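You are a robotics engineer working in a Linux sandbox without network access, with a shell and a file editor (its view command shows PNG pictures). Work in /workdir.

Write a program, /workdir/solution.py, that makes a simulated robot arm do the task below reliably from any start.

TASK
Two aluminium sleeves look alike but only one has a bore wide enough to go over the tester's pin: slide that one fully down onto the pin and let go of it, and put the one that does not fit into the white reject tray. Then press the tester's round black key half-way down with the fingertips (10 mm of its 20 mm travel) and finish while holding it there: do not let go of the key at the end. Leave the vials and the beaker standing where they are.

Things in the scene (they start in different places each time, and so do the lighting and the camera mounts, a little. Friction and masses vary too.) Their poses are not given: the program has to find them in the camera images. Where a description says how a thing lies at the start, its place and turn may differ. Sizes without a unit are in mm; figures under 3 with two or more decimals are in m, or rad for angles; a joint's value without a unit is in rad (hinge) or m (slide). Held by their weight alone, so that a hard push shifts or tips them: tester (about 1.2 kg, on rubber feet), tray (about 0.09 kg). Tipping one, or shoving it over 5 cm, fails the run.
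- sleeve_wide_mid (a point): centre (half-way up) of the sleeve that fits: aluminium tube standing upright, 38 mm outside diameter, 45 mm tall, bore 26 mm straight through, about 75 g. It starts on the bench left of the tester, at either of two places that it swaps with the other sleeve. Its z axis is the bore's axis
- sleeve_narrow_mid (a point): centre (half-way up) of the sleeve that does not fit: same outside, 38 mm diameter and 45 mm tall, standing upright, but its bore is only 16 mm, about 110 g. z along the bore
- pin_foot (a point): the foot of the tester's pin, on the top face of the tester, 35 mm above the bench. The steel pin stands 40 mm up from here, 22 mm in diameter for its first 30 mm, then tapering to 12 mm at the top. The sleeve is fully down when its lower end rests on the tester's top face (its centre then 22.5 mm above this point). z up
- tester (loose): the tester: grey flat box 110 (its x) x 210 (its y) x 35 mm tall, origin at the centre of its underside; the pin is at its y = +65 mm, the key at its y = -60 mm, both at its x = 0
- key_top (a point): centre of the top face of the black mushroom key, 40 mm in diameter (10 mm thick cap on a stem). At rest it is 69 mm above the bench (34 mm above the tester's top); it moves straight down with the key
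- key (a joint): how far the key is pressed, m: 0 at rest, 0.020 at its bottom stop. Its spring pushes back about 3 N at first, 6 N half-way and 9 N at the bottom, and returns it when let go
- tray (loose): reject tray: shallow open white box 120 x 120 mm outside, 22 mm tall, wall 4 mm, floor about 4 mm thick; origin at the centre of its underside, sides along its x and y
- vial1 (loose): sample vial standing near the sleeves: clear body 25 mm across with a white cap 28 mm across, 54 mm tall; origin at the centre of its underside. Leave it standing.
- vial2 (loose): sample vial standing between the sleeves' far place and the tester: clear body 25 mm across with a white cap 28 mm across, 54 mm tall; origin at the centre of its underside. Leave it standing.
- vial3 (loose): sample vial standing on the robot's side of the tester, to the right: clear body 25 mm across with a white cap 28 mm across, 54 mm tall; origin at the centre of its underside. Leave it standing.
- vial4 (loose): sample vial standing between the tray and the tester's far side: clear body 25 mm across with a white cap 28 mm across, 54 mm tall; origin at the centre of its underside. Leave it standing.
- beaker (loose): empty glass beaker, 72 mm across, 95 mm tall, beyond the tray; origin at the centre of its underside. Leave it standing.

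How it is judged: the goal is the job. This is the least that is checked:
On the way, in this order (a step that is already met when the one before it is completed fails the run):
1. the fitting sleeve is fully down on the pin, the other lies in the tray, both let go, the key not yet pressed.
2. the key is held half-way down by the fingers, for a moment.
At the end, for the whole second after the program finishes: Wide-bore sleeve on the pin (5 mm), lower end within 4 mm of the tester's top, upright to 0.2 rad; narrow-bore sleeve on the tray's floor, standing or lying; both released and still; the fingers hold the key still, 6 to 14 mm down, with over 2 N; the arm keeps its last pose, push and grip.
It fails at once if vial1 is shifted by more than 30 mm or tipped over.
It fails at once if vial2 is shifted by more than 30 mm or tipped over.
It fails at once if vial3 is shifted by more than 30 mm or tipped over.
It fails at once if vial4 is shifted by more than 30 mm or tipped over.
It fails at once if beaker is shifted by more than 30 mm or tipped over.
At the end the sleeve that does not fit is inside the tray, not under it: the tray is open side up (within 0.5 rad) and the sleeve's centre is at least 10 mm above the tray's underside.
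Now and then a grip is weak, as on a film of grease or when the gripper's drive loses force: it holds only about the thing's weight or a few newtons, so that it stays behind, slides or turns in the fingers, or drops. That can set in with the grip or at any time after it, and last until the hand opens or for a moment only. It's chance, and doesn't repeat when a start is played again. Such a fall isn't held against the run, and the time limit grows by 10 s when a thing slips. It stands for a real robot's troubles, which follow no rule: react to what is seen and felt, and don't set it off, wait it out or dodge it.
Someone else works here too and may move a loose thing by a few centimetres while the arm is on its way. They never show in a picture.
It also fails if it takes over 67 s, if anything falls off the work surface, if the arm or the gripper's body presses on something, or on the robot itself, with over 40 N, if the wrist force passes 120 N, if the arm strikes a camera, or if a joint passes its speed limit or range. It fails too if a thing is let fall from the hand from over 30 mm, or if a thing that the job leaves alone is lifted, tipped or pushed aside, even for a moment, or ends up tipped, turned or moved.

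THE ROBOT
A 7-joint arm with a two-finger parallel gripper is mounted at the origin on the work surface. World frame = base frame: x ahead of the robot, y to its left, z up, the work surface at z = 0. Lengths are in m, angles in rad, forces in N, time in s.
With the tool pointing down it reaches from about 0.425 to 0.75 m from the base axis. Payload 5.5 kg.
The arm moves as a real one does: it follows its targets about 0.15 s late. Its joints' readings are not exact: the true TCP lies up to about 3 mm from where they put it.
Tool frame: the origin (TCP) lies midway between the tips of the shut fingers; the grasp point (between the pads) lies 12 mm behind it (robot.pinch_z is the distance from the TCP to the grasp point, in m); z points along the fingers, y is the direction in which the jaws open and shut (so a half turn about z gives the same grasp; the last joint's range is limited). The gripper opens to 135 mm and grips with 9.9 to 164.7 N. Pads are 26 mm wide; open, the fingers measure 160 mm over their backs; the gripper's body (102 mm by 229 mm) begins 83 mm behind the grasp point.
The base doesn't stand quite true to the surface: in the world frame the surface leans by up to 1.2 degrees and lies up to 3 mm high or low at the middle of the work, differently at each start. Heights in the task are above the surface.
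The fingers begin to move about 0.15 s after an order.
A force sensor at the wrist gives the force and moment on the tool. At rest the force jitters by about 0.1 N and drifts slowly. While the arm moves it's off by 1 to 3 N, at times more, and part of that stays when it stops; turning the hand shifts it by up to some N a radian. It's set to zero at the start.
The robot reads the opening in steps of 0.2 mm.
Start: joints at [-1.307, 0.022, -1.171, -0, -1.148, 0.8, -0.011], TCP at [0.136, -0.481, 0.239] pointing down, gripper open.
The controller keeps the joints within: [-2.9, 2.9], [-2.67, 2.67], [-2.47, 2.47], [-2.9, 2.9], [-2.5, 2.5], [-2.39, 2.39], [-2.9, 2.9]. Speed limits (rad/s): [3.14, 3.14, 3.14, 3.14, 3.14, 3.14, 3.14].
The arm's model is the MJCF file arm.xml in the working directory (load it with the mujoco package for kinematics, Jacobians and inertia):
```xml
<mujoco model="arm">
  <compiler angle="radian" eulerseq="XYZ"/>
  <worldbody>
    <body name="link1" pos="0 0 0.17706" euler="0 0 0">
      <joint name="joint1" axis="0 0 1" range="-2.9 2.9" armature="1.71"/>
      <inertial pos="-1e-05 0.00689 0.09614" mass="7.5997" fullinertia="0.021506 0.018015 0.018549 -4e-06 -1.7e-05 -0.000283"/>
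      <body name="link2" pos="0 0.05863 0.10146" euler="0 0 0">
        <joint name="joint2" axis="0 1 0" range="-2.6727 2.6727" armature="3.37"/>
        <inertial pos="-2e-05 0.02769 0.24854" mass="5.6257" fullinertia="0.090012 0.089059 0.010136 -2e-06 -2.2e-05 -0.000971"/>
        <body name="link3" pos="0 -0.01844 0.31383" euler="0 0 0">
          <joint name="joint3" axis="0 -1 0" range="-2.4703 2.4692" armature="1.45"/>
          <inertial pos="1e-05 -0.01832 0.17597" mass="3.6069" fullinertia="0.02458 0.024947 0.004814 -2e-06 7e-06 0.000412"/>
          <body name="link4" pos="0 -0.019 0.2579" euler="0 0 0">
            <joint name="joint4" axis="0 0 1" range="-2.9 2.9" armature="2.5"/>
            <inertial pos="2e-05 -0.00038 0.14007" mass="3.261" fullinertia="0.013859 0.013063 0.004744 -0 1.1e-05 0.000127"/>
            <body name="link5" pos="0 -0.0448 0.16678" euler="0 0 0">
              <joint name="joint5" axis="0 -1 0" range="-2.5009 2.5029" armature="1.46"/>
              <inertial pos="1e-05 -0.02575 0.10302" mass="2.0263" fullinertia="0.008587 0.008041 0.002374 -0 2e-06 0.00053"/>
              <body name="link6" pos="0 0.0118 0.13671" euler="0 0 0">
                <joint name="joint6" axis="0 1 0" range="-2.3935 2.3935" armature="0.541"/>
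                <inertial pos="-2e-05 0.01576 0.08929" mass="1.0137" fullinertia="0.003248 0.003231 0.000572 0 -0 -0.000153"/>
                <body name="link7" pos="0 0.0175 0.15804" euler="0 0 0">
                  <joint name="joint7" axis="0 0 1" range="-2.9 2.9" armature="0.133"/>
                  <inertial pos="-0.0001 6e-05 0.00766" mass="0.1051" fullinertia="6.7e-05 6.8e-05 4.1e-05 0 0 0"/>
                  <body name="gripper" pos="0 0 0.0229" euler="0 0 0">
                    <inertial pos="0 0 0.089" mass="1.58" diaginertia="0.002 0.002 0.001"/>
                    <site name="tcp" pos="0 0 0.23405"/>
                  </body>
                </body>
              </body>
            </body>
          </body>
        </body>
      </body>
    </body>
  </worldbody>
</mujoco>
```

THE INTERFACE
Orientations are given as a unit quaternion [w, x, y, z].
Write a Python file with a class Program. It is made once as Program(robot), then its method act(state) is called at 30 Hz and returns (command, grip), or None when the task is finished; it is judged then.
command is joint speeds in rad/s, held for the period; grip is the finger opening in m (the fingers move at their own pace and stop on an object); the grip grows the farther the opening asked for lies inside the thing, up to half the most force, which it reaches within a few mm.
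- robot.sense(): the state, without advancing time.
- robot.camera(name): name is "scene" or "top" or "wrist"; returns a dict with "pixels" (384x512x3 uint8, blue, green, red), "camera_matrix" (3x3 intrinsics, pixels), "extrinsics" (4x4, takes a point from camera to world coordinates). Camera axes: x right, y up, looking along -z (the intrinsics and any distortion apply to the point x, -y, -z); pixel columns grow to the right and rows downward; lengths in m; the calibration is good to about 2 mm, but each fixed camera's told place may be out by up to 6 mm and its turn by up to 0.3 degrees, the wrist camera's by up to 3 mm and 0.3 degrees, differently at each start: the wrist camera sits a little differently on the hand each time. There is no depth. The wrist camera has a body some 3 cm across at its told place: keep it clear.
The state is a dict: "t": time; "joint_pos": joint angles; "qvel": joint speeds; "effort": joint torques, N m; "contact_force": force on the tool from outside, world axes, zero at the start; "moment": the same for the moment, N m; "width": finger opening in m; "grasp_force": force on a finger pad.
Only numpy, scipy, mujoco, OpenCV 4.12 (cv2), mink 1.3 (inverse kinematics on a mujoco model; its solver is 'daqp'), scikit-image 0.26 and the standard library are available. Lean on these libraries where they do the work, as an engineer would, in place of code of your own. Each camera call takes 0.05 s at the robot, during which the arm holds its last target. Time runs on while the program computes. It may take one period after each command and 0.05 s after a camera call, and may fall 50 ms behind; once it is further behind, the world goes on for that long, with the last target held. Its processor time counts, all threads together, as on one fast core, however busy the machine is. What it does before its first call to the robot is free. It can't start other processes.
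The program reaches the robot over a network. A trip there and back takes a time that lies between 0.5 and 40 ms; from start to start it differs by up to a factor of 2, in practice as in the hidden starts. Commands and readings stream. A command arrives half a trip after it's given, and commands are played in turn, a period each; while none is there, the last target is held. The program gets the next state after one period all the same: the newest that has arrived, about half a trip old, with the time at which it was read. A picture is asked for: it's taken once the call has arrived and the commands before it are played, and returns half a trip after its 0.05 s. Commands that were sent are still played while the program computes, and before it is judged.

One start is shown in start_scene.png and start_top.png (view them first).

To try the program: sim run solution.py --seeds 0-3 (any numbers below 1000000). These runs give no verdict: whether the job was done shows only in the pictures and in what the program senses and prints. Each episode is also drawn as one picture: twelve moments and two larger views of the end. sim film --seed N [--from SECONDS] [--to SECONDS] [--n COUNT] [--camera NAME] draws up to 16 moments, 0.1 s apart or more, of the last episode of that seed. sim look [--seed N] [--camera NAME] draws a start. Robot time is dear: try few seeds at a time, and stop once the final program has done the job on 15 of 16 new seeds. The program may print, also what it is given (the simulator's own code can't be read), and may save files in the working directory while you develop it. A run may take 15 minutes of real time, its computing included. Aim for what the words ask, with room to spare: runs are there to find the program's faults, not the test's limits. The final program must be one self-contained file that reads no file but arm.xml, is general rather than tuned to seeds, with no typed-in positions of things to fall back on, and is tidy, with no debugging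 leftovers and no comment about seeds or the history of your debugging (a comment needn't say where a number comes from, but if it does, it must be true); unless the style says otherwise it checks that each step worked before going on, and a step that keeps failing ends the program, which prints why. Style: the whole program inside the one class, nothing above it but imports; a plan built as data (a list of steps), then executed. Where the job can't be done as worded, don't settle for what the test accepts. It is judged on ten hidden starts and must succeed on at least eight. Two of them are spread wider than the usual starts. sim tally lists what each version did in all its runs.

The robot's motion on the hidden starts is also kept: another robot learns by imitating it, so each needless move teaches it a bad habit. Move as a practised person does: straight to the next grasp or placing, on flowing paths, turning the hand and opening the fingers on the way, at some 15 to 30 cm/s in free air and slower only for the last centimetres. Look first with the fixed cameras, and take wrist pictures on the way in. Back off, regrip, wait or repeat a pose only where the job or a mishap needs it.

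View /workdir/start_scene.png

View /workdir/start_top.png

```bash
cd /workdir; ls -la; cat arm.xml | head -5; sim --help; sim run --help; sim look --help; sim film --help; nproc; python -V
```

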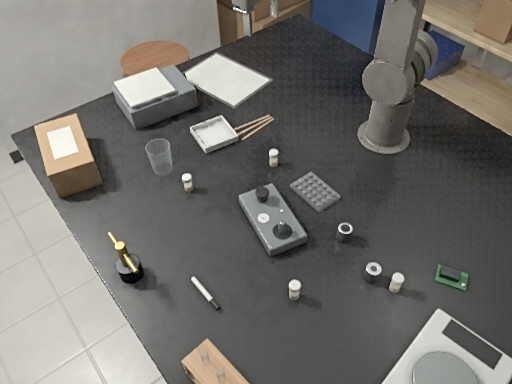

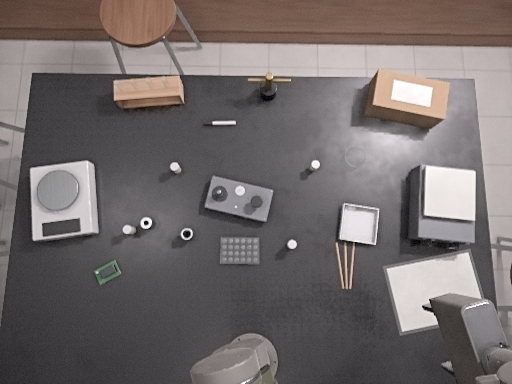

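```text
total 536
drwxr-xr-x  3 agent agent   4096 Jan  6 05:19 .
drwxr-xr-x 23 root  root    4096 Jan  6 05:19 ..
-rw-r--r--  1 agent agent   2418 Jan  1  1970 arm.xml
drwxr-xr-x  2 agent agent   4096 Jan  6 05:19 pics
-rw-r--r--  1 agent agent 264060 Jan  1  1970 start_scene.png
-rw-r--r--  1 agent agent 262733 Jan  1  1970 start_top.png
<mujoco model="arm">
  <compiler angle="radian" eulerseq="XYZ"/>
  <worldbody>
    <body name="link1" pos="0 0 0.17706" euler="0 0 0">
      <joint name="joint1" axis="0 0 1" range="-2.9 2.9" armature="1.71"/>
usage: sim [-h] {run,look,film,tally} ...

positional arguments:
  {run,look,film,tally}

options:
  -h, --help            show this help message and exit
usage: sim run [-h] [--seeds SEEDS] [--film] program

positional arguments:
  program

options:
  -h, --help     show this help message and exit
  --seeds SEEDS
  --film
usage: sim look [-h] [--seed SEED] [--camera CAMERA]

options:
  -h, --help       show this help message and exit
  --seed SEED
  --camera CAMERA
usage: sim film [-h] [--seed SEED] [--from START] [--to STOP] [--n N]
                [--camera CAMERA]

options:
  -h, --help       show this help message and exit
  --seed SEED
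  --from START
  --to STOP
  --n N
  --camera CAMERA
4
Python 3.13.15
```

```bash
cd /workdir; ls pics; for s in 0 1 2 3; do sim look --seed $s; done; sim look --seed 0 --camera wrist; ls pics; sim tally
```

```text
picture: /workdir/pics/look_1.png
picture: /workdir/pics/look_2.png
picture: /workdir/pics/look_3.png
picture: /workdir/pics/look_4.png
picture: /workdir/pics/look_5.png
look_1.png
look_2.png
look_3.png
look_4.png
look_5.png
no runs yet
```

View /workdir/pics/look_1.png

View /workdir/pics/look_2.png

View /workdir/pics/look_5.png

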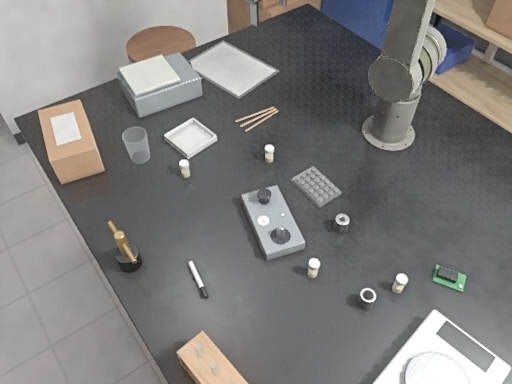

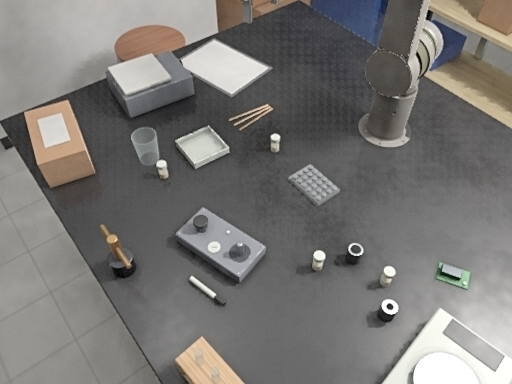

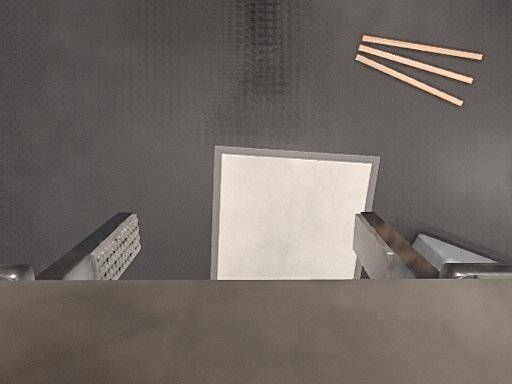

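```bash
cd /workdir; mkdir -p data dev; cat > dev/cap.py <<'E'
import numpy as np, pickle, os, time
class Program:
    def __init__(s, robot):
        s.r=robot
        d={n:robot.camera(n) for n in ("top","scene","wrist")}
        d['state']=robot.sense(); d['pinch']=robot.pinch_z
        print([a for a in dir(robot) if not a.startswith('_')])
        k=len(os.listdir('data'))
        pickle.dump(d,open(f'data/cap_{time.time():.3f}_{os.getpid()}.pkl','wb'))
        np.set_printoptions(precision=4,suppress=True)
        for n in ("top","scene","wrist"): print(n,list(d[n]),d[n]['camera_matrix'],d[n]['extrinsics'])
        print(d['state'])
    def act(s,st): return None
E
sim run dev/cap.py --seeds 0-1; ls data
```

```text
seed 0: ran (1.46 s)
  peaks (forces smoothed over 0.04 s; joint_speed as a share of its limit): {'wrist_N': 0.05, 'joint_speed': 0.0}
  printed:
    ['MotionError', 'camera', 'pinch_z', 'sense']
    top ['pixels', 'camera_matrix', 'extrinsics'] [[361.6947   0.     255.3548]
     [  0.     361.6947 190.1543]
     [  0.       0.       1.    ]] [[-0.0073  0.9844 -0.1758  0.3268]
     [-0.9999 -0.0088 -0.0079 -0.0203]
     [-0.0093  0.1757  0.9844  1.197 ]
     [ 0.      0.      0.      1.    ]]
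    scene ['pixels', 'camera_matrix', 'extrinsics'] [[455.093    0.     261.6935]
     [  0.     455.093  194.1463]
     [  0.       0.       1.    ]] [[-0.8034 -0.4572  0.3814  0.989 ]
     [ 0.5952 -0.6329  0.4952  0.6262]
     [ 0.015   0.6249  0.7806  1.0427]
     [ 0.      0.      0.      1.    ]]
    wrist ['pixels', 'camera_matrix', 'extrinsics'] [[329.3986   0.     259.0728]
     [  0.     329.3986 182.309 ]
     [  0.       0.       1.    ]] [[ 0.9625 -0.2622 -0.07    0.1217]
     [ 0.2714  0.9292  0.2507 -0.3999]
     [-0.0007 -0.2603  0.9655  0.4325]
     [ 0.      0.      0.      1.    ]]
    {'t': 0.1583, 'joint_pos': array([-1.3074,  0.023 , -1.1716,  0.0001, -1.1482,  0.8002, -0.0114]), 'qvel': array([-0.0012, -0.0005, -0.0014,  0.0002, -0.002 , -0.0011,  0.0001]), 'effort': array([ -0.1827, -39.5782,  48.3044,  -2.3346,   6.127 ,  -0.061 ,
             0.0418]), 'contact_force': array([-0.0697,  0.061 , -0.1188]), 'moment': array([0.0088, 0.0006, 0.0039]), 'grasp_force': 0.0, 'width': 0.135096}
seed 1: ran (1.46 s)
  peaks (forces smoothed over 0.04 s; joint_speed as a share of its limit): {'wrist_N': 0.03, 'joint_speed': 0.0}
  printed:
    ['MotionError', 'camera', 'pinch_z', 'sense']
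    top ['pixels', 'camera_matrix', 'extrinsics'] [[361.6947   0.     255.3548]
     [  0.     361.6947 190.1543]
     [  0.       0.       1.    ]] [[-0.0199  0.9856 -0.1681  0.329 ]
     [-0.9998 -0.0201  0.0004  0.0049]
     [-0.003   0.1681  0.9858  1.2187]
     [ 0.      0.      0.      1.    ]]
    scene ['pixels', 'camera_matrix', 'extrinsics'] [[455.093    0.     261.6935]
     [  0.     455.093  194.1463]
     [  0.       0.       1.    ]] [[-0.7878 -0.4638  0.4054  1.0078]
     [ 0.6157 -0.6118  0.4966  0.6175]
     [ 0.0177  0.6408  0.7675  0.986 ]
     [ 0.      0.      0.      1.    ]]
    wrist ['pixels', 'camera_matrix', 'extrinsics'] [[329.3986   0.     259.0728]
     [  0.     329.3986 182.309 ]
     [  0.       0.       1.    ]] [[ 0.9625 -0.2622 -0.07    0.1217]
     [ 0.2714  0.9292  0.2507 -0.3999]
     [-0.0007 -0.2603  0.9655  0.4325]
     [ 0.      0.      0.      1.    ]]
    {'t': 0.1583, 'joint_pos': array([-1.3074,  0.023 , -1.1716,  0.0001, -1.1481,  0.8002, -0.0114]), 'qvel': array([ 0.0005, -0.0005,  0.0005, -0.0008, -0.0008, -0.0007, -0.0002]), 'effort': array([  0.6684, -40.1236,  48.3237,  -2.064 ,   6.0519,  -0.0701,
             0.0291]), 'contact_force': array([-0.0059,  0.1014, -0.0369]), 'moment': array([-0.0116,  0.0108, -0.0067]), 'grasp_force': 0.0, 'width': 0.135096}
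2 run
cap_1799212888.755_1140.pkl
cap_1799212888.831_1138.pkl
```

```bash
cd /workdir; sed -i '/print/d' dev/cap.py; sed -i '/for n in ("top","scene","wrist"): /d' dev/cap.py; cat dev/cap.py; rm data/*; for s in $(seq 0 13); do sim run dev/cap.py --seeds $s >/dev/null; mv data/cap_* data/s$s.pkl; done; ls data
cat > dev/rect.py <<'E'
import pickle,cv2,numpy as np
def proj(c,P):
    E=c['extrinsics'];K=c['camera_matrix']
    p=(P-E[:3,3])@E[:3,:3]*[1,-1,-1]
    return p[...,:2]/p[...,2:]*[K[0,0],K[1,1]]+K[:2,2]
def rect(c,z,res=.002,x=(.85,.25),y=(.55,-.55)):
    X,Y=np.meshgrid(np.arange(x[0],x[1],-res),np.arange(y[0],y[1],-res),indexing='ij')
    uv=proj(c,np.stack([X,Y,X*0+z],-1)).astype(np.float32)
    return cv2.remap(c['pixels'],uv[...,0],uv[...,1],cv2.INTER_CUBIC)
if __name__=='__main__':
    ims=[rect(pickle.load(open(f'data/s{i}.pkl','rb'))['top'],.035) for i in range(12)]
    cv2.imwrite('pics/a.png',np.vstack([np.hstack(ims[i:i+3]) for i in range(0,12,3)]))
    d=pickle.load(open(f'data/s0.pkl','rb'))
    cv2.imwrite('pics/b.png',np.vstack([rect(d[n],.04,.0007,(.75,.35),(.45,-.45)) for n in('top','scene')]))
E
python dev/rect.py
```

View /workdir/pics/a.png

View /workdir/pics/b.png

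```text
import numpy as np, pickle, os, time
class Program:
    def __init__(s, robot):
        s.r=robot
        d={n:robot.camera(n) for n in ("top","scene","wrist")}
        d['state']=robot.sense(); d['pinch']=robot.pinch_z
        k=len(os.listdir('data'))
        pickle.dump(d,open(f'data/cap_{time.time():.3f}_{os.getpid()}.pkl','wb'))
    def act(s,st): return None
s0.pkl
s1.pkl
s10.pkl
s11.pkl
s12.pkl
s13.pkl
s2.pkl
s3.pkl
s4.pkl
s5.pkl
s6.pkl
s7.pkl
s8.pkl
s9.pkl
```

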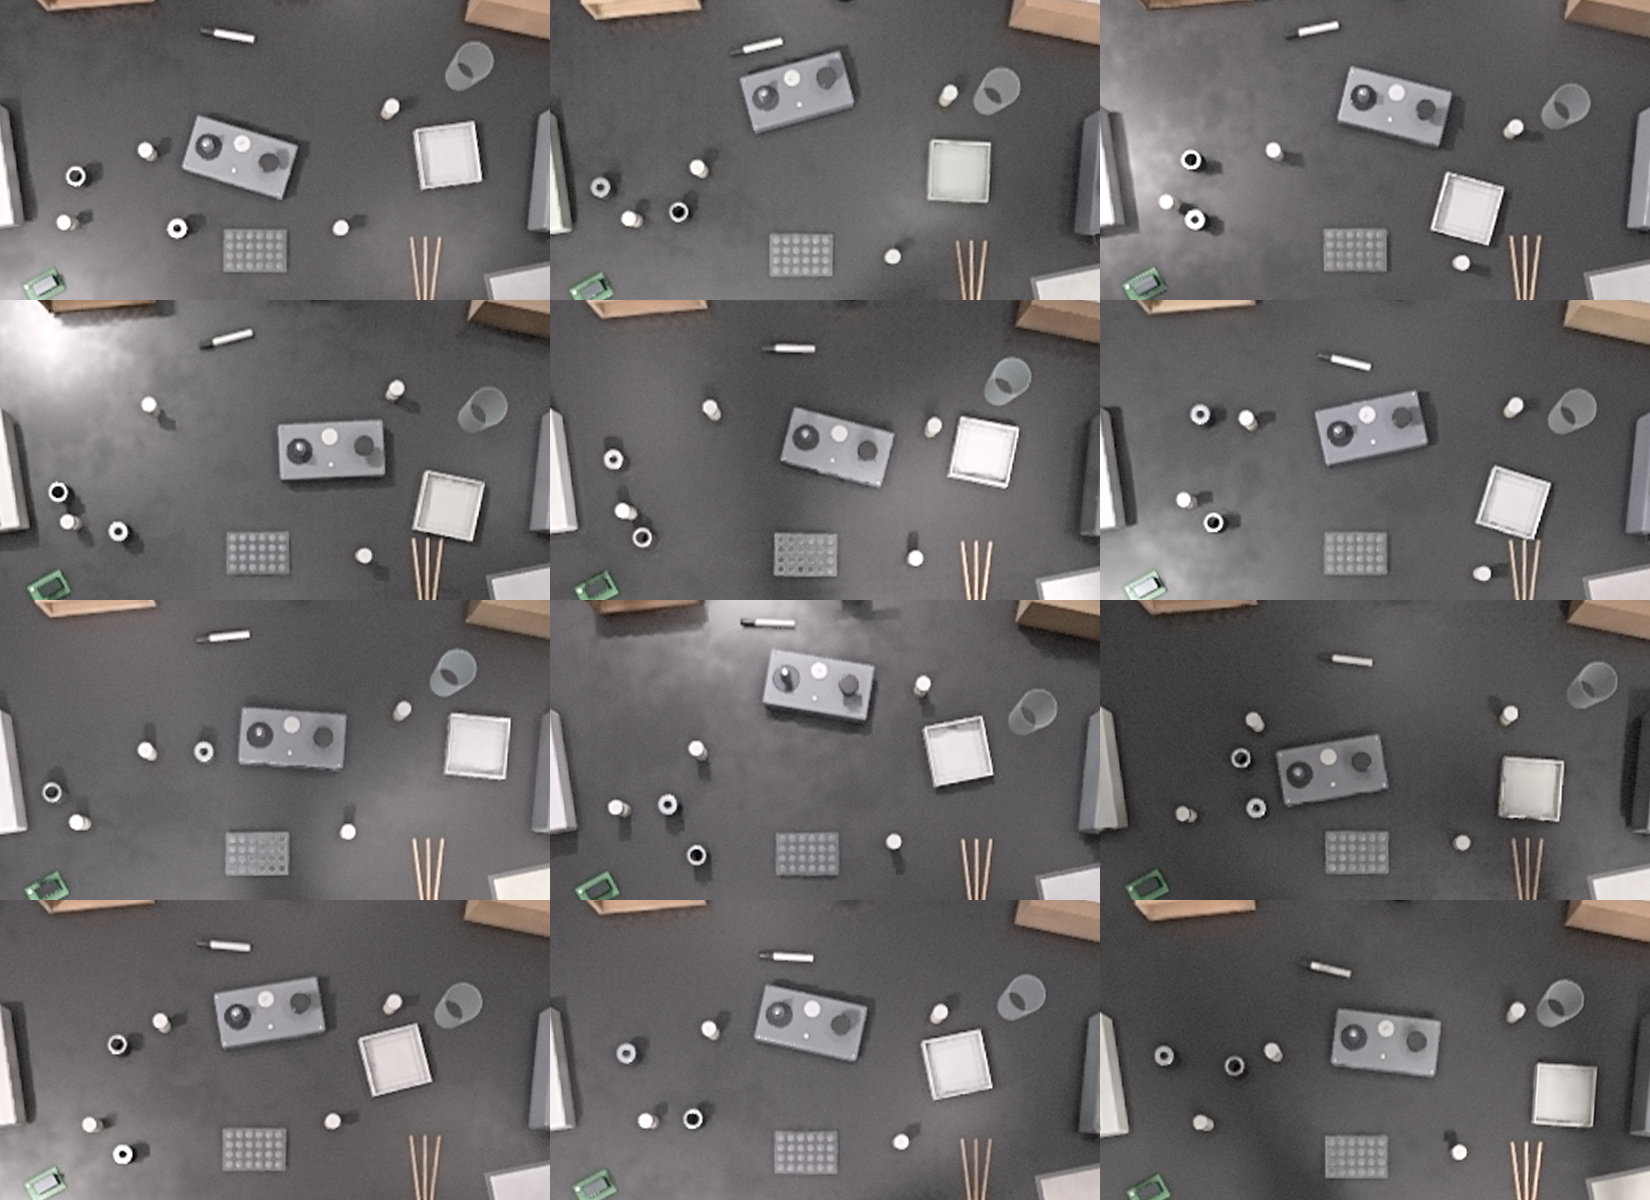

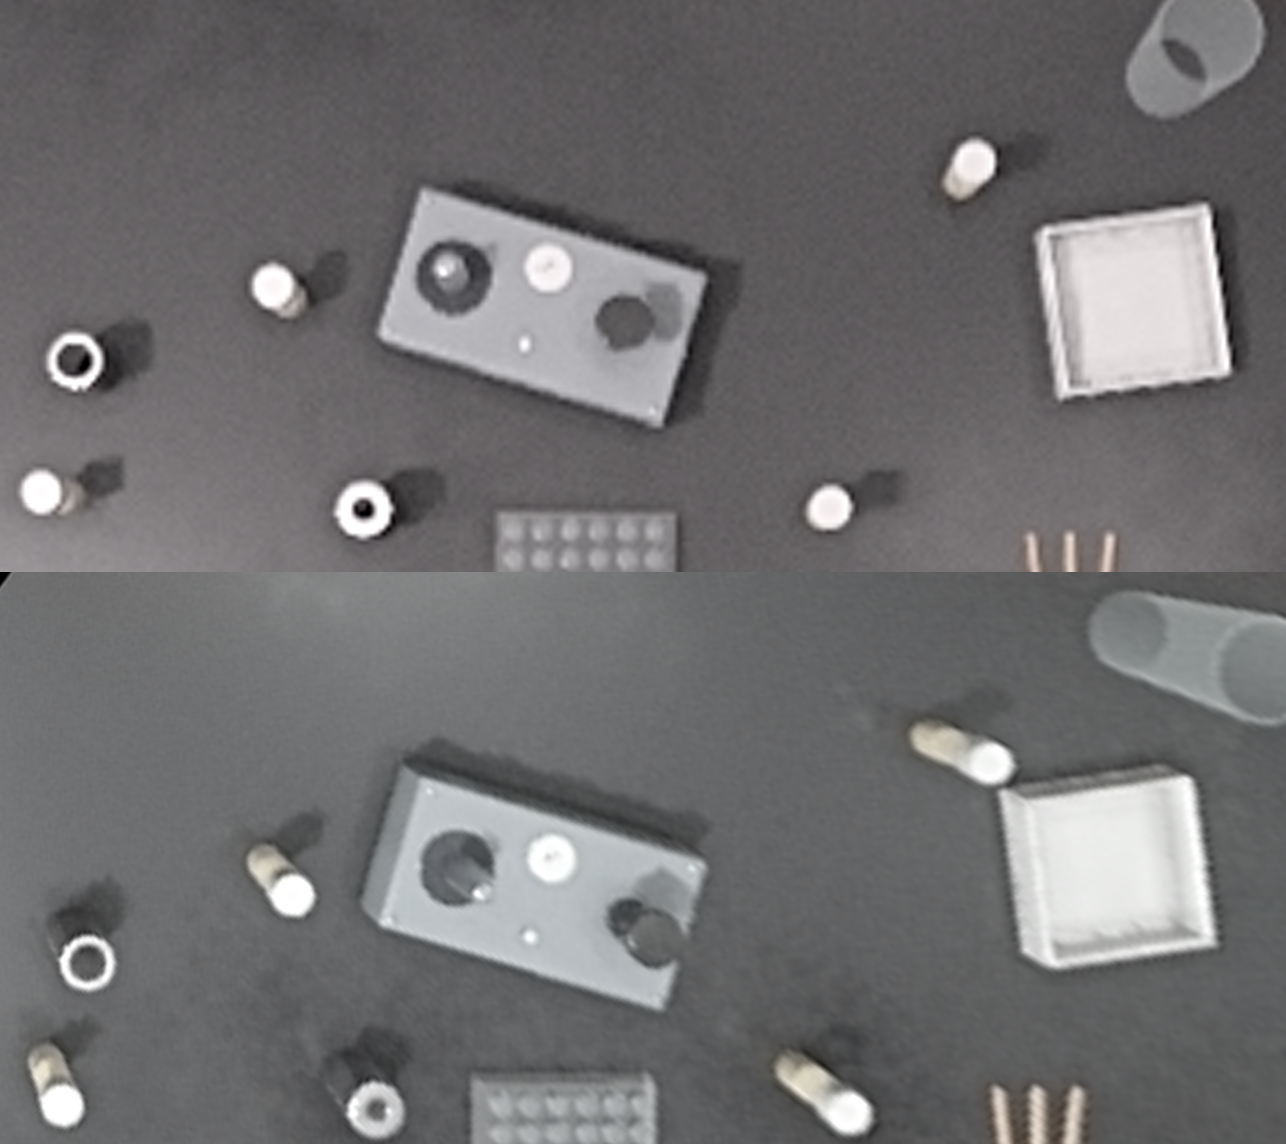

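```bash
cd /workdir; cat > dev/det.py <<'E'
import pickle,cv2,numpy as np,time,sys
sys.path.insert(0,'dev')
from rect import *
def grid(h,res):
    n=int(round(h/res)); a=np.arange(n,-n-1,-1)*res
    return np.meshgrid(a,a,indexing='ij')
def tmpl(f,h,res,yaw=0,blur=.002):
    X,Y=grid(h,res);c,s=np.cos(yaw),np.sin(yaw)
    return cv2.GaussianBlur(f(c*X+s*Y,-s*X+c*Y).astype(np.float32),(0,0),blur/res)
ring=lambda b:(lambda x,y:(np.hypot(x,y)<.019)&(np.hypot(x,y)>b))
vial=lambda x,y:np.hypot(x,y)<.014
def tester(x,y):
    v=((abs(x)<.055)&(abs(y)<.105))*1.
    v[np.hypot(x,y-.065)<.026]=0; v[np.hypot(x,y+.06)<.02]=0; v[np.hypot(x-.027,y)<.017]=2
    return v
tray=lambda x,y:(abs(x)<.06)&(abs(y)<.06)
def ncc(im,t):
    p=t.shape[0]//2
    return cv2.matchTemplate(cv2.copyMakeBorder(im,p,p,p,p,cv2.BORDER_REPLICATE),t,cv2.TM_CCOEFF_NORMED)
def peaks(S,res,n,r):
    S=S.copy();o=[]
    for _ in range(n):
        i,j=np.unravel_index(S.argmax(),S.shape);o.append((round(.85-i*res,3),round(.6-j*res,3),round(float(S[i,j]),2)));cv2.circle(S,(int(j),int(i)),int(r/res),-1,-1)
    return o
if __name__=='__main__':
  for s in range(14):
    d=pickle.load(open(f'data/s{s}.pkl','rb'));print('seed',s)
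    for cam in('top','scene'):
        c=dict(d[cam]);c['pixels']=np.sqrt(cv2.cvtColor(c['pixels'],cv2.COLOR_BGR2GRAY).astype(np.float32))
        R=lambda z,res:rect(c,z,res,(.85,.2),(.6,-.6))
        im=R(.045,.0015)
        print(' ',cam,'W',peaks(ncc(im,tmpl(ring(.013),.026,.0015)),.0015,3,.03),'N',peaks(ncc(im,tmpl(ring(.008),.026,.0015)),.0015,3,.03))
        print('     V',peaks(ncc(R(.054,.0015),tmpl(vial,.024,.0015)),.0015,7,.03))
        for f,z,h,ys in((tester,.035,.125,np.arange(-3.1,3.2,.1)),(tray,.022,.085,np.arange(0,1.57,.1))):
            im=R(z,.004);S=np.array([ncc(im,tmpl(f,h,.004,y,.003)) for y in ys]);k=np.unravel_index(S.argmax(),S.shape)[0]
            print('     ',round(ys[k],2),peaks(S.max(0),.004,2,.1),end='')
        print()
E
python dev/det.py
```

```text
seed 0
  top W [(np.float64(0.498), np.float64(0.396), 0.85), (np.float64(0.394), np.float64(0.195), 0.73), (np.float64(0.69), np.float64(-0.357), 0.52)] N [(np.float64(0.394), np.float64(0.195), 0.89), (np.float64(0.632), np.float64(-0.228), 0.67), (np.float64(0.56), np.float64(0.068), 0.66)]
     V [(np.float64(0.404), np.float64(0.416), 0.96), (np.float64(0.394), np.float64(-0.129), 0.96), (np.float64(0.547), np.float64(0.256), 0.93), (np.float64(0.559), np.float64(0.066), 0.9), (np.float64(0.631), np.float64(-0.228), 0.85), (np.float64(0.547), np.float64(-0.029), 0.58), (np.float64(0.35), np.float64(0.522), 0.57)]
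      -0.3 [(np.float64(0.538), np.float64(0.072), 0.89), (np.float64(0.502), np.float64(-0.356), 0.63)]      0.1 [(np.float64(0.542), np.float64(-0.348), 0.93), (np.float64(0.338), np.float64(0.044), 0.69)]
  scene W [(np.float64(0.48), np.float64(0.39), 0.93), (np.float64(0.376), np.float64(0.189), 0.78), (np.float64(0.388), np.float64(-0.41), 0.45)] N [(np.float64(0.376), np.float64(0.189), 0.95), (np.float64(0.48), np.float64(0.39), 0.71), (np.float64(0.552), np.float64(0.068), 0.71)]
     V [(np.float64(0.554), np.float64(0.072), 0.9), (np.float64(0.385), np.float64(0.41), 0.88), (np.float64(0.53), np.float64(0.25), 0.86), (np.float64(0.622), np.float64(-0.231), 0.82), (np.float64(0.38), np.float64(-0.134), 0.81), (np.float64(0.467), np.float64(0.003), 0.64), (np.float64(0.636), np.float64(-0.192), 0.64)]
      -0.3 [(np.float64(0.522), np.float64(0.068), 0.88), (np.float64(0.542), np.float64(-0.36), 0.66)]      0.1 [(np.float64(0.53), np.float64(-0.348), 0.85), (np.float64(0.35), np.float64(0.04), 0.69)]
seed 1
  top W [(np.float64(0.426), np.float64(0.291), 0.8), (np.float64(0.475), np.float64(0.447), 0.76), (np.float64(0.318), np.float64(0.09), 0.53)] N [(np.float64(0.475), np.float64(0.447), 0.94), (np.float64(0.512), np.float64(0.252), 0.66), (np.float64(0.66), np.float64(-0.245), 0.65)]
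     V [(np.float64(0.337), np.float64(-0.132), 0.95), (np.float64(0.688), np.float64(0.066), 0.92), (np.float64(0.512), np.float64(0.252), 0.9), (np.float64(0.412), np.float64(0.387), 0.9), (np.float64(0.66), np.float64(-0.245), 0.83), (np.float64(0.636), np.float64(-0.309), 0.58), (np.float64(0.679), np.float64(0.153), 0.57)]
      0.3 [(np.float64(0.67), np.float64(0.056), 0.77), (np.float64(0.502), np.float64(-0.228), 0.65)]      1.5 [(np.float64(0.51), np.float64(-0.268), 0.94), (np.float64(0.326), np.float64(0.052), 0.69)]
  scene W [(np.float64(0.434), np.float64(0.286), 0.85), (np.float64(0.482), np.float64(0.44), 0.64), (np.float64(0.282), np.float64(-0.266), 0.47)] N [(np.float64(0.484), np.float64(0.44), 0.79), (np.float64(0.708), np.float64(0.069), 0.67), (np.float64(0.434), np.float64(0.286), 0.65)]
     V [(np.float64(0.421), np.float64(0.381), 0.93), (np.float64(0.71), np.float64(0.075), 0.91), (np.float64(0.523), np.float64(0.248), 0.87), (np.float64(0.346), np.float64(-0.138), 0.86), (np.float64(0.672), np.float64(-0.246), 0.85), (np.float64(0.672), np.float64(-0.032), 0.67), (np.float64(0.374), np.float64(-0.104), 0.66)]
      0.3 [(np.float64(0.682), np.float64(0.056), 0.76), (np.float64(0.53), np.float64(-0.224), 0.68)]      1.5 [(np.float64(0.522), np.float64(-0.272), 0.87), (np.float64(0.346), np.float64(0.048), 0.7)]
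seed 2
  top W [(np.float64(0.41), np.float64(0.358), 0.7), (np.float64(0.53), np.float64(0.366), 0.68), (np.float64(0.373), np.float64(0.083), 0.51)] N [(np.float64(0.41), np.float64(0.358), 0.86), (np.float64(0.662), np.float64(-0.04), 0.65), (np.float64(0.592), np.float64(-0.275), 0.65)]
     V [(np.float64(0.547), np.float64(0.201), 0.96), (np.float64(0.325), np.float64(-0.169), 0.95), (np.float64(0.66), np.float64(-0.04), 0.92), (np.float64(0.445), np.float64(0.412), 0.91), (np.float64(0.592), np.float64(-0.275), 0.84), (np.float64(0.721), np.float64(0.505), 0.74), (np.float64(0.227), np.float64(0.567), 0.66)]
      -0.2 [(np.float64(0.642), np.float64(-0.04), 0.88), (np.float64(0.41), np.float64(-0.172), 0.61)]      1.3 [(np.float64(0.434), np.float64(-0.184), 0.93), (np.float64(0.366), np.float64(0.044), 0.68)]
  scene W [(np.float64(0.52), np.float64(0.367), 0.9), (np.float64(0.403), np.float64(0.361), 0.75), (np.float64(0.392), np.float64(-0.24), 0.46)] N [(np.float64(0.403), np.float64(0.361), 0.93), (np.float64(0.52), np.float64(0.367), 0.7), (np.float64(0.661), np.float64(-0.027), 0.67)]
     V [(np.float64(0.664), np.float64(-0.021), 0.92), (np.float64(0.436), np.float64(0.416), 0.8), (np.float64(0.54), np.float64(0.207), 0.78), (np.float64(0.325), np.float64(-0.156), 0.75), (np.float64(0.59), np.float64(-0.258), 0.75), (np.float64(0.499), np.float64(0.207), 0.65), (np.float64(0.581), np.float64(-0.09), 0.65)]
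      2.9 [(np.float64(0.634), np.float64(-0.024), 0.83), (np.float64(0.454), np.float64(-0.124), 0.66)]      1.3 [(np.float64(0.434), np.float64(-0.168), 0.87), (np.float64(0.366), np.float64(0.056), 0.71)]
seed 3
  top W [(np.float64(0.466), np.float64(0.432), 0.74), (np.float64(0.388), np.float64(0.312), 0.73), (np.float64(0.367), np.float64(0.078), 0.53)] N [(np.float64(0.388), np.float64(0.312), 0.9), (np.float64(0.577), np.float64(-0.107), 0.67), (np.float64(0.367), np.float64(0.077), 0.66)]
     V [(np.float64(0.34), np.float64(-0.176), 0.96), (np.float64(0.637), np.float64(0.249), 0.95), (np.float64(0.574), np.float64(-0.107), 0.93), (np.float64(0.406), np.float64(0.41), 0.9), (np.float64(0.668), np.float64(-0.239), 0.88), (np.float64(0.547), np.float64(0.408), 0.67), (np.float64(0.614), np.float64(-0.374), 0.63)]
      0.1 [(np.float64(0.554), np.float64(-0.112), 0.83), (np.float64(0.434), np.float64(-0.348), 0.61)]      1.4 [(np.float64(0.442), np.float64(-0.352), 0.89), (np.float64(0.362), np.float64(0.036), 0.63)]
  scene W [(np.float64(0.467), np.float64(0.436), 0.86), (np.float64(0.391), np.float64(0.318), 0.74), (np.float64(0.286), np.float64(-0.263), 0.46)] N [(np.float64(0.391), np.float64(0.318), 0.96), (np.float64(0.583), np.float64(-0.096), 0.72), (np.float64(0.467), np.float64(0.436), 0.69)]
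     V [(np.float64(0.587), np.float64(-0.09), 0.91), (np.float64(0.41), np.float64(0.416), 0.81), (np.float64(0.672), np.float64(-0.233), 0.79), (np.float64(0.637), np.float64(0.253), 0.78), (np.float64(0.347), np.float64(-0.165), 0.75), (np.float64(0.685), np.float64(-0.194), 0.65), (np.float64(0.418), np.float64(-0.089), 0.64)]
      0.1 [(np.float64(0.558), np.float64(-0.104), 0.84), (np.float64(0.466), np.float64(-0.292), 0.64)]      1.4 [(np.float64(0.45), np.float64(-0.34), 0.83), (np.float64(0.37), np.float64(0.048), 0.73)]
seed 4
  top W [(np.float64(0.376), np.float64(0.363), 0.9), (np.float64(0.53), np.float64(0.42), 0.75), (np.float64(0.568), np.float64(-0.114), 0.48)] N [(np.float64(0.53), np.float64(0.42), 0.95), (np.float64(0.374), np.float64(0.363), 0.71), (np.float64(0.63), np.float64(0.226), 0.64)]
     V [(np.float64(0.334), np.float64(-0.178), 0.94), (np.float64(0.578), np.float64(-0.027), 0.92), (np.float64(0.595), np.float64(-0.215), 0.88), (np.float64(0.427), np.float64(0.399), 0.85), (np.float64(0.63), np.float64(0.226), 0.85), (np.float64(0.613), np.float64(0.052), 0.63), (np.float64(0.649), np.float64(-0.342), 0.6)]
      -0.3 [(np.float64(0.558), np.float64(-0.024), 0.85), (np.float64(0.55), np.float64(-0.3), 0.63)]      1.4 [(np.float64(0.55), np.float64(-0.32), 0.93), (np.float64(0.238), np.float64(-0.504), 0.64)]
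  scene W [(np.float64(0.526), np.float64(0.422), 0.72), (np.float64(0.368), np.float64(0.361), 0.55), (np.float64(0.574), np.float64(-0.11), 0.5)] N [(np.float64(0.526), np.float64(0.422), 0.88), (np.float64(0.587), np.float64(-0.024), 0.72), (np.float64(0.548), np.float64(0.075), 0.62)]
     V [(np.float64(0.331), np.float64(-0.186), 0.93), (np.float64(0.631), np.float64(0.229), 0.91), (np.float64(0.59), np.float64(-0.018), 0.9), (np.float64(0.598), np.float64(-0.215), 0.79), (np.float64(0.355), np.float64(-0.155), 0.7), (np.float64(0.422), np.float64(0.4), 0.69), (np.float64(0.505), np.float64(-0.09), 0.67)]
      -0.3 [(np.float64(0.558), np.float64(-0.024), 0.83), (np.float64(0.558), np.float64(-0.28), 0.67)]      1.4 [(np.float64(0.55), np.float64(-0.324), 0.86), (np.float64(0.25), np.float64(0.292), 0.78)]
seed 5
  top W [(np.float64(0.619), np.float64(0.348), 0.75), (np.float64(0.404), np.float64(0.321), 0.72), (np.float64(0.366), np.float64(0.083), 0.52)] N [(np.float64(0.619), np.float64(0.348), 0.92), (np.float64(0.619), np.float64(0.016), 0.71), (np.float64(0.634), np.float64(-0.275), 0.66)]
     V [(np.float64(0.449), np.float64(0.378), 0.96), (np.float64(0.304), np.float64(-0.212), 0.92), (np.float64(0.616), np.float64(0.016), 0.91), (np.float64(0.61), np.float64(0.255), 0.91), (np.float64(0.634), np.float64(-0.275), 0.82), (np.float64(0.214), np.float64(0.537), 0.78), (np.float64(0.347), np.float64(0.45), 0.76)]
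      0.2 [(np.float64(0.594), np.float64(0.008), 0.85), (np.float64(0.45), np.float64(-0.28), 0.62)]      1.3 [(np.float64(0.446), np.float64(-0.28), 0.92), (np.float64(0.358), np.float64(0.04), 0.67)]
  scene W [(np.float64(0.401), np.float64(0.315), 0.89), (np.float64(0.617), np.float64(0.344), 0.75), (np.float64(0.282), np.float64(-0.272), 0.47)] N [(np.float64(0.617), np.float64(0.344), 0.93), (np.float64(0.626), np.float64(0.019), 0.72), (np.float64(0.401), np.float64(0.316), 0.66)]
     V [(np.float64(0.631), np.float64(0.024), 0.9), (np.float64(0.445), np.float64(0.373), 0.86), (np.float64(0.644), np.float64(-0.276), 0.84), (np.float64(0.608), np.float64(0.252), 0.84), (np.float64(0.308), np.float64(-0.216), 0.8), (np.float64(0.658), np.float64(-0.237), 0.64), (np.float64(0.337), np.float64(-0.18), 0.61)]
      0.2 [(np.float64(0.598), np.float64(0.008), 0.85), (np.float64(0.478), np.float64(-0.232), 0.69)]      1.3 [(np.float64(0.454), np.float64(-0.28), 0.86), (np.float64(0.362), np.float64(0.04), 0.68)]
seed 6
  top W [(np.float64(0.464), np.float64(0.442), 0.89), (np.float64(0.546), np.float64(0.142), 0.79), (np.float64(0.32), np.float64(0.08), 0.52)] N [(np.float64(0.546), np.float64(0.142), 0.96), (np.float64(0.547), np.float64(0.255), 0.67), (np.float64(0.628), np.float64(-0.252), 0.65)]
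     V [(np.float64(0.386), np.float64(-0.143), 0.95), (np.float64(0.598), np.float64(-0.032), 0.94), (np.float64(0.628), np.float64(-0.252), 0.89), (np.float64(0.547), np.float64(0.255), 0.88), (np.float64(0.404), np.float64(0.39), 0.86), (np.float64(0.616), np.float64(0.052), 0.62), (np.float64(0.604), np.float64(-0.125), 0.61)]
      -0.1 [(np.float64(0.574), np.float64(-0.032), 0.88), (np.float64(0.518), np.float64(-0.396), 0.66)]      1.5 [(np.float64(0.558), np.float64(-0.408), 0.93), (np.float64(0.354), np.float64(0.04), 0.62)]
  scene W [(np.float64(0.552), np.float64(0.142), 0.76), (np.float64(0.469), np.float64(0.444), 0.69), (np.float64(0.278), np.float64(-0.276), 0.47)] N [(np.float64(0.552), np.float64(0.142), 0.93), (np.float64(0.61), np.float64(-0.026), 0.7), (np.float64(0.628), np.float64(0.06), 0.64)]
     V [(np.float64(0.637), np.float64(-0.251), 0.93), (np.float64(0.614), np.float64(-0.02), 0.92), (np.float64(0.391), np.float64(-0.144), 0.91), (np.float64(0.553), np.float64(0.256), 0.9), (np.float64(0.409), np.float64(0.391), 0.88), (np.float64(0.649), np.float64(-0.215), 0.71), (np.float64(0.541), np.float64(-0.107), 0.68)]
      -0.1 [(np.float64(0.582), np.float64(-0.032), 0.87), (np.float64(0.582), np.float64(-0.356), 0.64)]      1.5 [(np.float64(0.566), np.float64(-0.408), 0.88), (np.float64(0.578), np.float64(0.004), 0.64)]
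seed 7
  top W [(np.float64(0.34), np.float64(0.255), 0.83), (np.float64(0.44), np.float64(0.313), 0.75), (np.float64(0.366), np.float64(0.078), 0.53)] N [(np.float64(0.44), np.float64(0.313), 0.91), (np.float64(0.708), np.float64(0.012), 0.66), (np.float64(0.366), np.float64(0.078), 0.65)]
     V [(np.float64(0.367), np.float64(-0.135), 0.96), (np.float64(0.55), np.float64(0.253), 0.96), (np.float64(0.678), np.float64(-0.194), 0.95), (np.float64(0.703), np.float64(0.012), 0.93), (np.float64(0.434), np.float64(0.412), 0.91), (np.float64(0.536), np.float64(-0.062), 0.68), (np.float64(0.554), np.float64(-0.003), 0.64)]
      -0.2 [(np.float64(0.682), np.float64(0.012), 0.65), (np.float64(0.542), np.float64(-0.248), 0.63)]      0.2 [(np.float64(0.55), np.float64(-0.268), 0.93), (np.float64(0.358), np.float64(0.04), 0.67)]
  scene W [(np.float64(0.336), np.float64(0.258), 0.91), (np.float64(0.434), np.float64(0.315), 0.76), (np.float64(0.398), np.float64(0.53), 0.47)] N [(np.float64(0.434), np.float64(0.315), 0.95), (np.float64(0.336), np.float64(0.259), 0.84), (np.float64(0.704), np.float64(0.019), 0.71)]
     V [(np.float64(0.708), np.float64(0.024), 0.91), (np.float64(0.212), np.float64(0.59), 0.89), (np.float64(0.674), np.float64(-0.188), 0.82), (np.float64(0.428), np.float64(0.414), 0.81), (np.float64(0.544), np.float64(0.255), 0.77), (np.float64(0.364), np.float64(-0.129), 0.75), (np.float64(0.221), np.float64(-0.483), 0.71)]
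      -0.2 [(np.float64(0.678), np.float64(0.016), 0.88), (np.float64(0.586), np.float64(-0.244), 0.67)]      0.2 [(np.float64(0.55), np.float64(-0.26), 0.9), (np.float64(0.358), np.float64(0.044), 0.74)]
seed 8
  top W [(np.float64(0.534), np.float64(0.267), 0.88), (np.float64(0.434), np.float64(0.237), 0.77), (np.float64(0.324), np.float64(-0.006), 0.5)] N [(np.float64(0.434), np.float64(0.237), 0.95), (np.float64(0.532), np.float64(0.267), 0.69), (np.float64(0.605), np.float64(0.24), 0.67)]
     V [(np.float64(0.366), np.float64(-0.171), 0.97), (np.float64(0.534), np.float64(0.093), 0.94), (np.float64(0.619), np.float64(-0.266), 0.91), (np.float64(0.422), np.float64(0.379), 0.86), (np.float64(0.607), np.float64(0.24), 0.84), (np.float64(0.266), np.float64(-0.572), 0.6), (np.float64(0.534), np.float64(0.18), 0.6)]
      0.2 [(np.float64(0.514), np.float64(0.088), 0.87), (np.float64(0.47), np.float64(-0.352), 0.64)]      1.5 [(np.float64(0.474), np.float64(-0.316), 0.92), (np.float64(0.334), np.float64(0.036), 0.71)]
  scene W [(np.float64(0.538), np.float64(0.268), 0.89), (np.float64(0.439), np.float64(0.237), 0.72), (np.float64(0.392), np.float64(-0.287), 0.47)] N [(np.float64(0.439), np.float64(0.237), 0.91), (np.float64(0.538), np.float64(0.268), 0.69), (np.float64(0.415), np.float64(0.526), 0.61)]
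     V [(np.float64(0.624), np.float64(-0.266), 0.96), (np.float64(0.368), np.float64(-0.171), 0.94), (np.float64(0.613), np.float64(0.243), 0.91), (np.float64(0.427), np.float64(0.381), 0.9), (np.float64(0.55), np.float64(0.105), 0.72), (np.float64(0.607), np.float64(-0.582), 0.71), (np.float64(0.631), np.float64(0.193), 0.69)]
      2.8 [(np.float64(0.478), np.float64(-0.336), 0.56), (np.float64(0.406), np.float64(-0.048), 0.52)]      1.5 [(np.float64(0.478), np.float64(-0.316), 0.83), (np.float64(0.262), np.float64(-0.496), 0.58)]
seed 9
  top W [(np.float64(0.56), np.float64(0.313), 0.81), (np.float64(0.341), np.float64(0.304), 0.63), (np.float64(0.373), np.float64(0.084), 0.51)] N [(np.float64(0.343), np.float64(0.303), 0.77), (np.float64(0.65), np.float64(0.019), 0.67), (np.float64(0.642), np.float64(-0.233), 0.66)]
     V [(np.float64(0.4), np.float64(0.367), 0.96), (np.float64(0.408), np.float64(-0.113), 0.96), (np.float64(0.648), np.float64(0.019), 0.93), (np.float64(0.604), np.float64(0.226), 0.9), (np.float64(0.642), np.float64(-0.233), 0.84), (np.float64(0.676), np.float64(-0.069), 0.65), (np.float64(0.37), np.float64(-0.393), 0.63)]
      0.2 [(np.float64(0.626), np.float64(0.012), 0.87), (np.float64(0.262), np.float64(-0.544), 0.64)]      0.3 [(np.float64(0.534), np.float64(-0.24), 0.92), (np.float64(0.338), np.float64(0.044), 0.67)]
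  scene W [(np.float64(0.554), np.float64(0.319), 0.86), (np.float64(0.334), np.float64(0.306), 0.75), (np.float64(0.386), np.float64(-0.276), 0.46)] N [(np.float64(0.334), np.float64(0.306), 0.92), (np.float64(0.648), np.float64(0.03), 0.67), (np.float64(0.554), np.float64(0.319), 0.65)]
     V [(np.float64(0.652), np.float64(0.036), 0.91), (np.float64(0.392), np.float64(0.37), 0.87), (np.float64(0.598), np.float64(0.232), 0.83), (np.float64(0.4), np.float64(-0.11), 0.83), (np.float64(0.637), np.float64(-0.227), 0.81), (np.float64(0.601), np.float64(-0.066), 0.65), (np.float64(0.649), np.float64(-0.189), 0.63)]
      0.2 [(np.float64(0.618), np.float64(0.02), 0.8), (np.float64(0.55), np.float64(-0.216), 0.61)]      0.3 [(np.float64(0.526), np.float64(-0.236), 0.87), (np.float64(0.342), np.float64(0.048), 0.68)]
seed 10
  top W [(np.float64(0.412), np.float64(0.262), 0.84), (np.float64(0.542), np.float64(0.396), 0.76), (np.float64(0.324), np.float64(0.081), 0.55)] N [(np.float64(0.542), np.float64(0.394), 0.94), (np.float64(0.622), np.float64(-0.225), 0.68), (np.float64(0.324), np.float64(0.081), 0.67)]
     V [(np.float64(0.367), np.float64(-0.15), 0.96), (np.float64(0.409), np.float64(0.354), 0.94), (np.float64(0.628), np.float64(0.025), 0.93), (np.float64(0.589), np.float64(0.229), 0.91), (np.float64(0.622), np.float64(-0.227), 0.86), (np.float64(0.286), np.float64(0.381), 0.73), (np.float64(0.232), np.float64(0.514), 0.7)]
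      -0.2 [(np.float64(0.606), np.float64(0.032), 0.87), (np.float64(0.534), np.float64(-0.264), 0.64)]      0.2 [(np.float64(0.522), np.float64(-0.264), 0.93), (np.float64(0.33), np.float64(0.04), 0.68)]
  scene W [(np.float64(0.412), np.float64(0.267), 0.9), (np.float64(0.541), np.float64(0.399), 0.71), (np.float64(0.412), np.float64(-0.054), 0.49)] N [(np.float64(0.541), np.float64(0.399), 0.88), (np.float64(0.412), np.float64(0.267), 0.7), (np.float64(0.637), np.float64(0.037), 0.69)]
     V [(np.float64(0.642), np.float64(0.043), 0.93), (np.float64(0.406), np.float64(0.357), 0.9), (np.float64(0.59), np.float64(0.234), 0.88), (np.float64(0.368), np.float64(-0.146), 0.85), (np.float64(0.628), np.float64(-0.219), 0.79), (np.float64(0.259), np.float64(-0.534), 0.69), (np.float64(0.559), np.float64(-0.033), 0.66)]
      -0.2 [(np.float64(0.61), np.float64(0.036), 0.88), (np.float64(0.554), np.float64(-0.228), 0.66)]      0.2 [(np.float64(0.526), np.float64(-0.256), 0.85), (np.float64(0.342), np.float64(0.048), 0.67)]
seed 11
  top W [(np.float64(0.517), np.float64(0.279), 0.87), (np.float64(0.538), np.float64(0.42), 0.77), (np.float64(0.314), np.float64(-0.005), 0.5)] N [(np.float64(0.538), np.float64(0.42), 0.95), (np.float64(0.546), np.float64(0.202), 0.69), (np.float64(0.592), np.float64(-0.021), 0.69)]
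     V [(np.float64(0.346), np.float64(-0.165), 0.95), (np.float64(0.589), np.float64(-0.021), 0.92), (np.float64(0.546), np.float64(0.204), 0.88), (np.float64(0.404), np.float64(0.344), 0.87), (np.float64(0.625), np.float64(-0.279), 0.87), (np.float64(0.605), np.float64(-0.347), 0.62), (np.float64(0.613), np.float64(0.062), 0.58)]
      -0.1 [(np.float64(0.566), np.float64(-0.02), 0.88), (np.float64(0.466), np.float64(-0.336), 0.63)]      1.5 [(np.float64(0.462), np.float64(-0.38), 0.93), (np.float64(0.35), np.float64(0.04), 0.67)]
  scene W [(np.float64(0.524), np.float64(0.28), 0.79), (np.float64(0.544), np.float64(0.42), 0.71), (np.float64(0.601), np.float64(-0.104), 0.48)] N [(np.float64(0.546), np.float64(0.42), 0.9), (np.float64(0.601), np.float64(-0.017), 0.71), (np.float64(0.408), np.float64(0.525), 0.62)]
     V [(np.float64(0.352), np.float64(-0.167), 0.96), (np.float64(0.631), np.float64(-0.282), 0.92), (np.float64(0.605), np.float64(-0.011), 0.91), (np.float64(0.412), np.float64(0.346), 0.89), (np.float64(0.553), np.float64(0.204), 0.88), (np.float64(0.326), np.float64(0.402), 0.73), (np.float64(0.328), np.float64(-0.038), 0.72)]
      -0.1 [(np.float64(0.574), np.float64(-0.024), 0.71), (np.float64(0.482), np.float64(-0.332), 0.59)]      1.5 [(np.float64(0.47), np.float64(-0.384), 0.86), (np.float64(0.286), np.float64(0.284), 0.72)]
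seed 12
  top W [(np.float64(0.5), np.float64(0.298), 0.86), (np.float64(0.644), np.float64(0.325), 0.76), (np.float64(0.367), np.float64(0.0), 0.51)] N [(np.float64(0.644), np.float64(0.325), 0.95), (np.float64(0.65), np.float64(0.162), 0.66), (np.float64(0.47), np.float64(0.372), 0.64)]
     V [(np.float64(0.392), np.float64(-0.119), 0.96), (np.float64(0.586), np.float64(-0.192), 0.96), (np.float64(0.505), np.float64(0.108), 0.95), (np.float64(0.648), np.float64(0.16), 0.91), (np.float64(0.47), np.float64(0.373), 0.88), (np.float64(0.601), np.float64(0.256), 0.6), (np.float64(0.676), np.float64(0.242), 0.59)]
      -0.2 [(np.float64(0.626), np.float64(0.164), 0.78), (np.float64(0.442), np.float64(-0.36), 0.58)]      1.3 [(np.float64(0.45), np.float64(-0.324), 0.8), (np.float64(0.358), np.float64(0.044), 0.67)]
  scene W [(np.float64(0.505), np.float64(0.298), 0.89), (np.float64(0.648), np.float64(0.324), 0.74), (np.float64(0.416), np.float64(0.53), 0.48)] N [(np.float64(0.648), np.float64(0.324), 0.93), (np.float64(0.505), np.float64(0.298), 0.8), (np.float64(0.656), np.float64(0.163), 0.66)]
     V [(np.float64(0.587), np.float64(-0.196), 0.96), (np.float64(0.395), np.float64(-0.12), 0.9), (np.float64(0.509), np.float64(0.108), 0.88), (np.float64(0.661), np.float64(0.168), 0.87), (np.float64(0.476), np.float64(0.375), 0.86), (np.float64(0.74), np.float64(-0.552), 0.77), (np.float64(0.58), np.float64(0.091), 0.67)]
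      -0.2 [(np.float64(0.63), np.float64(0.164), 0.8), (np.float64(0.442), np.float64(-0.304), 0.58)]      1.3 [(np.float64(0.45), np.float64(-0.328), 0.85), (np.float64(0.346), np.float64(0.044), 0.66)]
seed 13
  top W [(np.float64(0.562), np.float64(0.292), 0.82), (np.float64(0.506), np.float64(0.354), 0.65), (np.float64(0.371), np.float64(0.084), 0.52)] N [(np.float64(0.506), np.float64(0.354), 0.78), (np.float64(0.578), np.float64(-0.084), 0.66), (np.float64(0.587), np.float64(-0.172), 0.66)]
     V [(np.float64(0.389), np.float64(-0.086), 0.97), (np.float64(0.59), np.float64(0.22), 0.96), (np.float64(0.577), np.float64(-0.083), 0.94), (np.float64(0.658), np.float64(-0.178), 0.9), (np.float64(0.406), np.float64(0.379), 0.77), (np.float64(0.587), np.float64(-0.176), 0.62), (np.float64(0.592), np.float64(0.003), 0.6)]
      0.0 [(np.float64(0.554), np.float64(-0.088), 0.73), (np.float64(0.258), np.float64(-0.544), 0.59)]      1.4 [(np.float64(0.398), np.float64(-0.192), 0.93), (np.float64(0.362), np.float64(0.044), 0.65)]
  scene W [(np.float64(0.554), np.float64(0.29), 0.9), (np.float64(0.498), np.float64(0.348), 0.76), (np.float64(0.404), np.float64(0.528), 0.47)] N [(np.float64(0.498), np.float64(0.348), 0.94), (np.float64(0.554), np.float64(0.29), 0.71), (np.float64(0.577), np.float64(-0.08), 0.69)]
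     V [(np.float64(0.581), np.float64(-0.074), 0.92), (np.float64(0.398), np.float64(0.375), 0.89), (np.float64(0.584), np.float64(0.219), 0.84), (np.float64(0.654), np.float64(-0.178), 0.8), (np.float64(0.688), np.float64(0.193), 0.66), (np.float64(0.512), np.float64(-0.164), 0.64), (np.float64(0.41), np.float64(-0.055), 0.63)]
      2.9 [(np.float64(0.39), np.float64(-0.208), 0.62), (np.float64(0.55), np.float64(-0.084), 0.62)]      1.4 [(np.float64(0.39), np.float64(-0.196), 0.84), (np.float64(0.362), np.float64(0.044), 0.7)]
```

```bash
cd /workdir; cat > dev/ik.py <<'E'
import mujoco,mink,numpy as np,time
from scipy.spatial.transform import Rotation as Ro
np.set_printoptions(precision=3,suppress=True)
m=mujoco.MjModel.from_xml_path('arm.xml');c=mink.Configuration(m)
q0=np.array([-1.307,0.022,-1.171,0,-1.148,0.8,-0.011]);c.update(q0)
T=c.get_transform_frame_to_world('tcp','site');print(T.as_matrix())
import pickle;d=pickle.load(open('data/s0.pkl','rb'));c.update(d['state']['joint_pos']);print(np.linalg.inv(c.get_transform_frame_to_world('tcp','site').as_matrix())@d['wrist']['extrinsics'],d['pinch'])
ft=mink.FrameTask('tcp','site',1,1,lm_damping=1e-3);pt=mink.PostureTask(m,[0,.01,.01,.03,.01,.01,0]);q0[0]=0;pt.set_target(q0)
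for r in (.3,.35,.42,.5,.6,.7,.75,.8):
  for z in (.02,.15):
    c.update(q0);ft.set_target(mink.SE3.from_rotation_and_translation(mink.SO3.from_matrix(np.diag([-1.,1,-1])),np.array([r,0,z])))
    t=time.time()
    for i in range(200): c.integrate_inplace(mink.solve_ik(c,[ft,pt],.03,'daqp',1e-4),.03)
    print(r,z,c.q,ft.compute_error(c)[:3]*1e3,(time.time()-t)/.2)
E
python dev/ik.py
```

```text
[[-0.271  0.962  0.     0.136]
 [ 0.962  0.271 -0.001 -0.481]
 [-0.001 -0.    -1.     0.239]
 [ 0.     0.     0.     1.   ]]
[[ 0.     0.965  0.262  0.082]
 [ 1.    -0.     0.001  0.009]
 [ 0.001  0.262 -0.965 -0.194]
 [ 0.     0.     0.     1.   ]] 0.0115
0.3 0.02 [-0.019 -0.556 -2.079 -0.    -1.307  0.311 -0.019] [ 0.435 -0.     0.197] 0.16318559646606445
0.3 0.15 [-0.019 -0.564 -1.798 -0.    -1.392  0.516 -0.019] [ 0.325 -0.     0.21 ] 0.15208005905151367
0.35 0.02 [-0.016 -0.393 -1.974 -0.    -1.218  0.342 -0.016] [ 0.35  -0.     0.169] 0.15383124351501465
0.35 0.15 [-0.016 -0.419 -1.709 -0.    -1.315  0.536 -0.016] [ 0.267 -0.     0.168] 0.15681743621826172
0.42 0.02 [-0.014 -0.178 -1.809  0.    -1.121  0.389 -0.014] [ 0.246 -0.     0.142] 0.1530766487121582
0.42 0.15 [-0.014 -0.219 -1.565 -0.    -1.22   0.576 -0.014] [ 0.181 -0.     0.119] 0.15685439109802246
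0.5 0.02 [-0.011  0.053 -1.598  0.    -1.036  0.455 -0.011] [ 0.132 -0.     0.117] 0.15516996383666992
0.5 0.15 [-0.011  0.005 -1.372  0.    -1.123  0.643 -0.011] [ 0.07  -0.     0.068] 0.16672253608703613
0.6 0.02 [-0.009  0.331 -1.299  0.    -0.94   0.571 -0.009] [-0.033 -0.     0.081] 0.16028642654418945
0.6 0.15 [-0.009  0.285 -1.088  0.    -0.998  0.771 -0.009] [-0.117  0.    -0.007] 0.16045212745666504
0.7 0.02 [-0.008  0.617 -0.952  0.    -0.821  0.751 -0.008] [-0.301 -0.     0.025] 0.1593160629272461
0.7 0.15 [-0.008  0.583 -0.75   0.    -0.824  0.984 -0.008] [-0.465 -0.    -0.136] 0.1560676097869873
0.75 0.02 [-0.008  0.774 -0.752  0.    -0.732  0.883 -0.008] [-0.546  0.    -0.025] 0.15742182731628418
0.75 0.15 [-0.008  0.753 -0.549  0.    -0.688  1.152 -0.008] [-0.847 -0.    -0.273] 0.1571643352508545
0.8 0.02 [-0.007  0.954 -0.523  0.    -0.594  1.071 -0.007] [-1.04   0.    -0.121] 0.1642155647277832
0.8 0.15 [-0.007  0.962 -0.303  0.    -0.46   1.415 -0.007] [-1.955 -0.    -0.659] 0.15655755996704102
```

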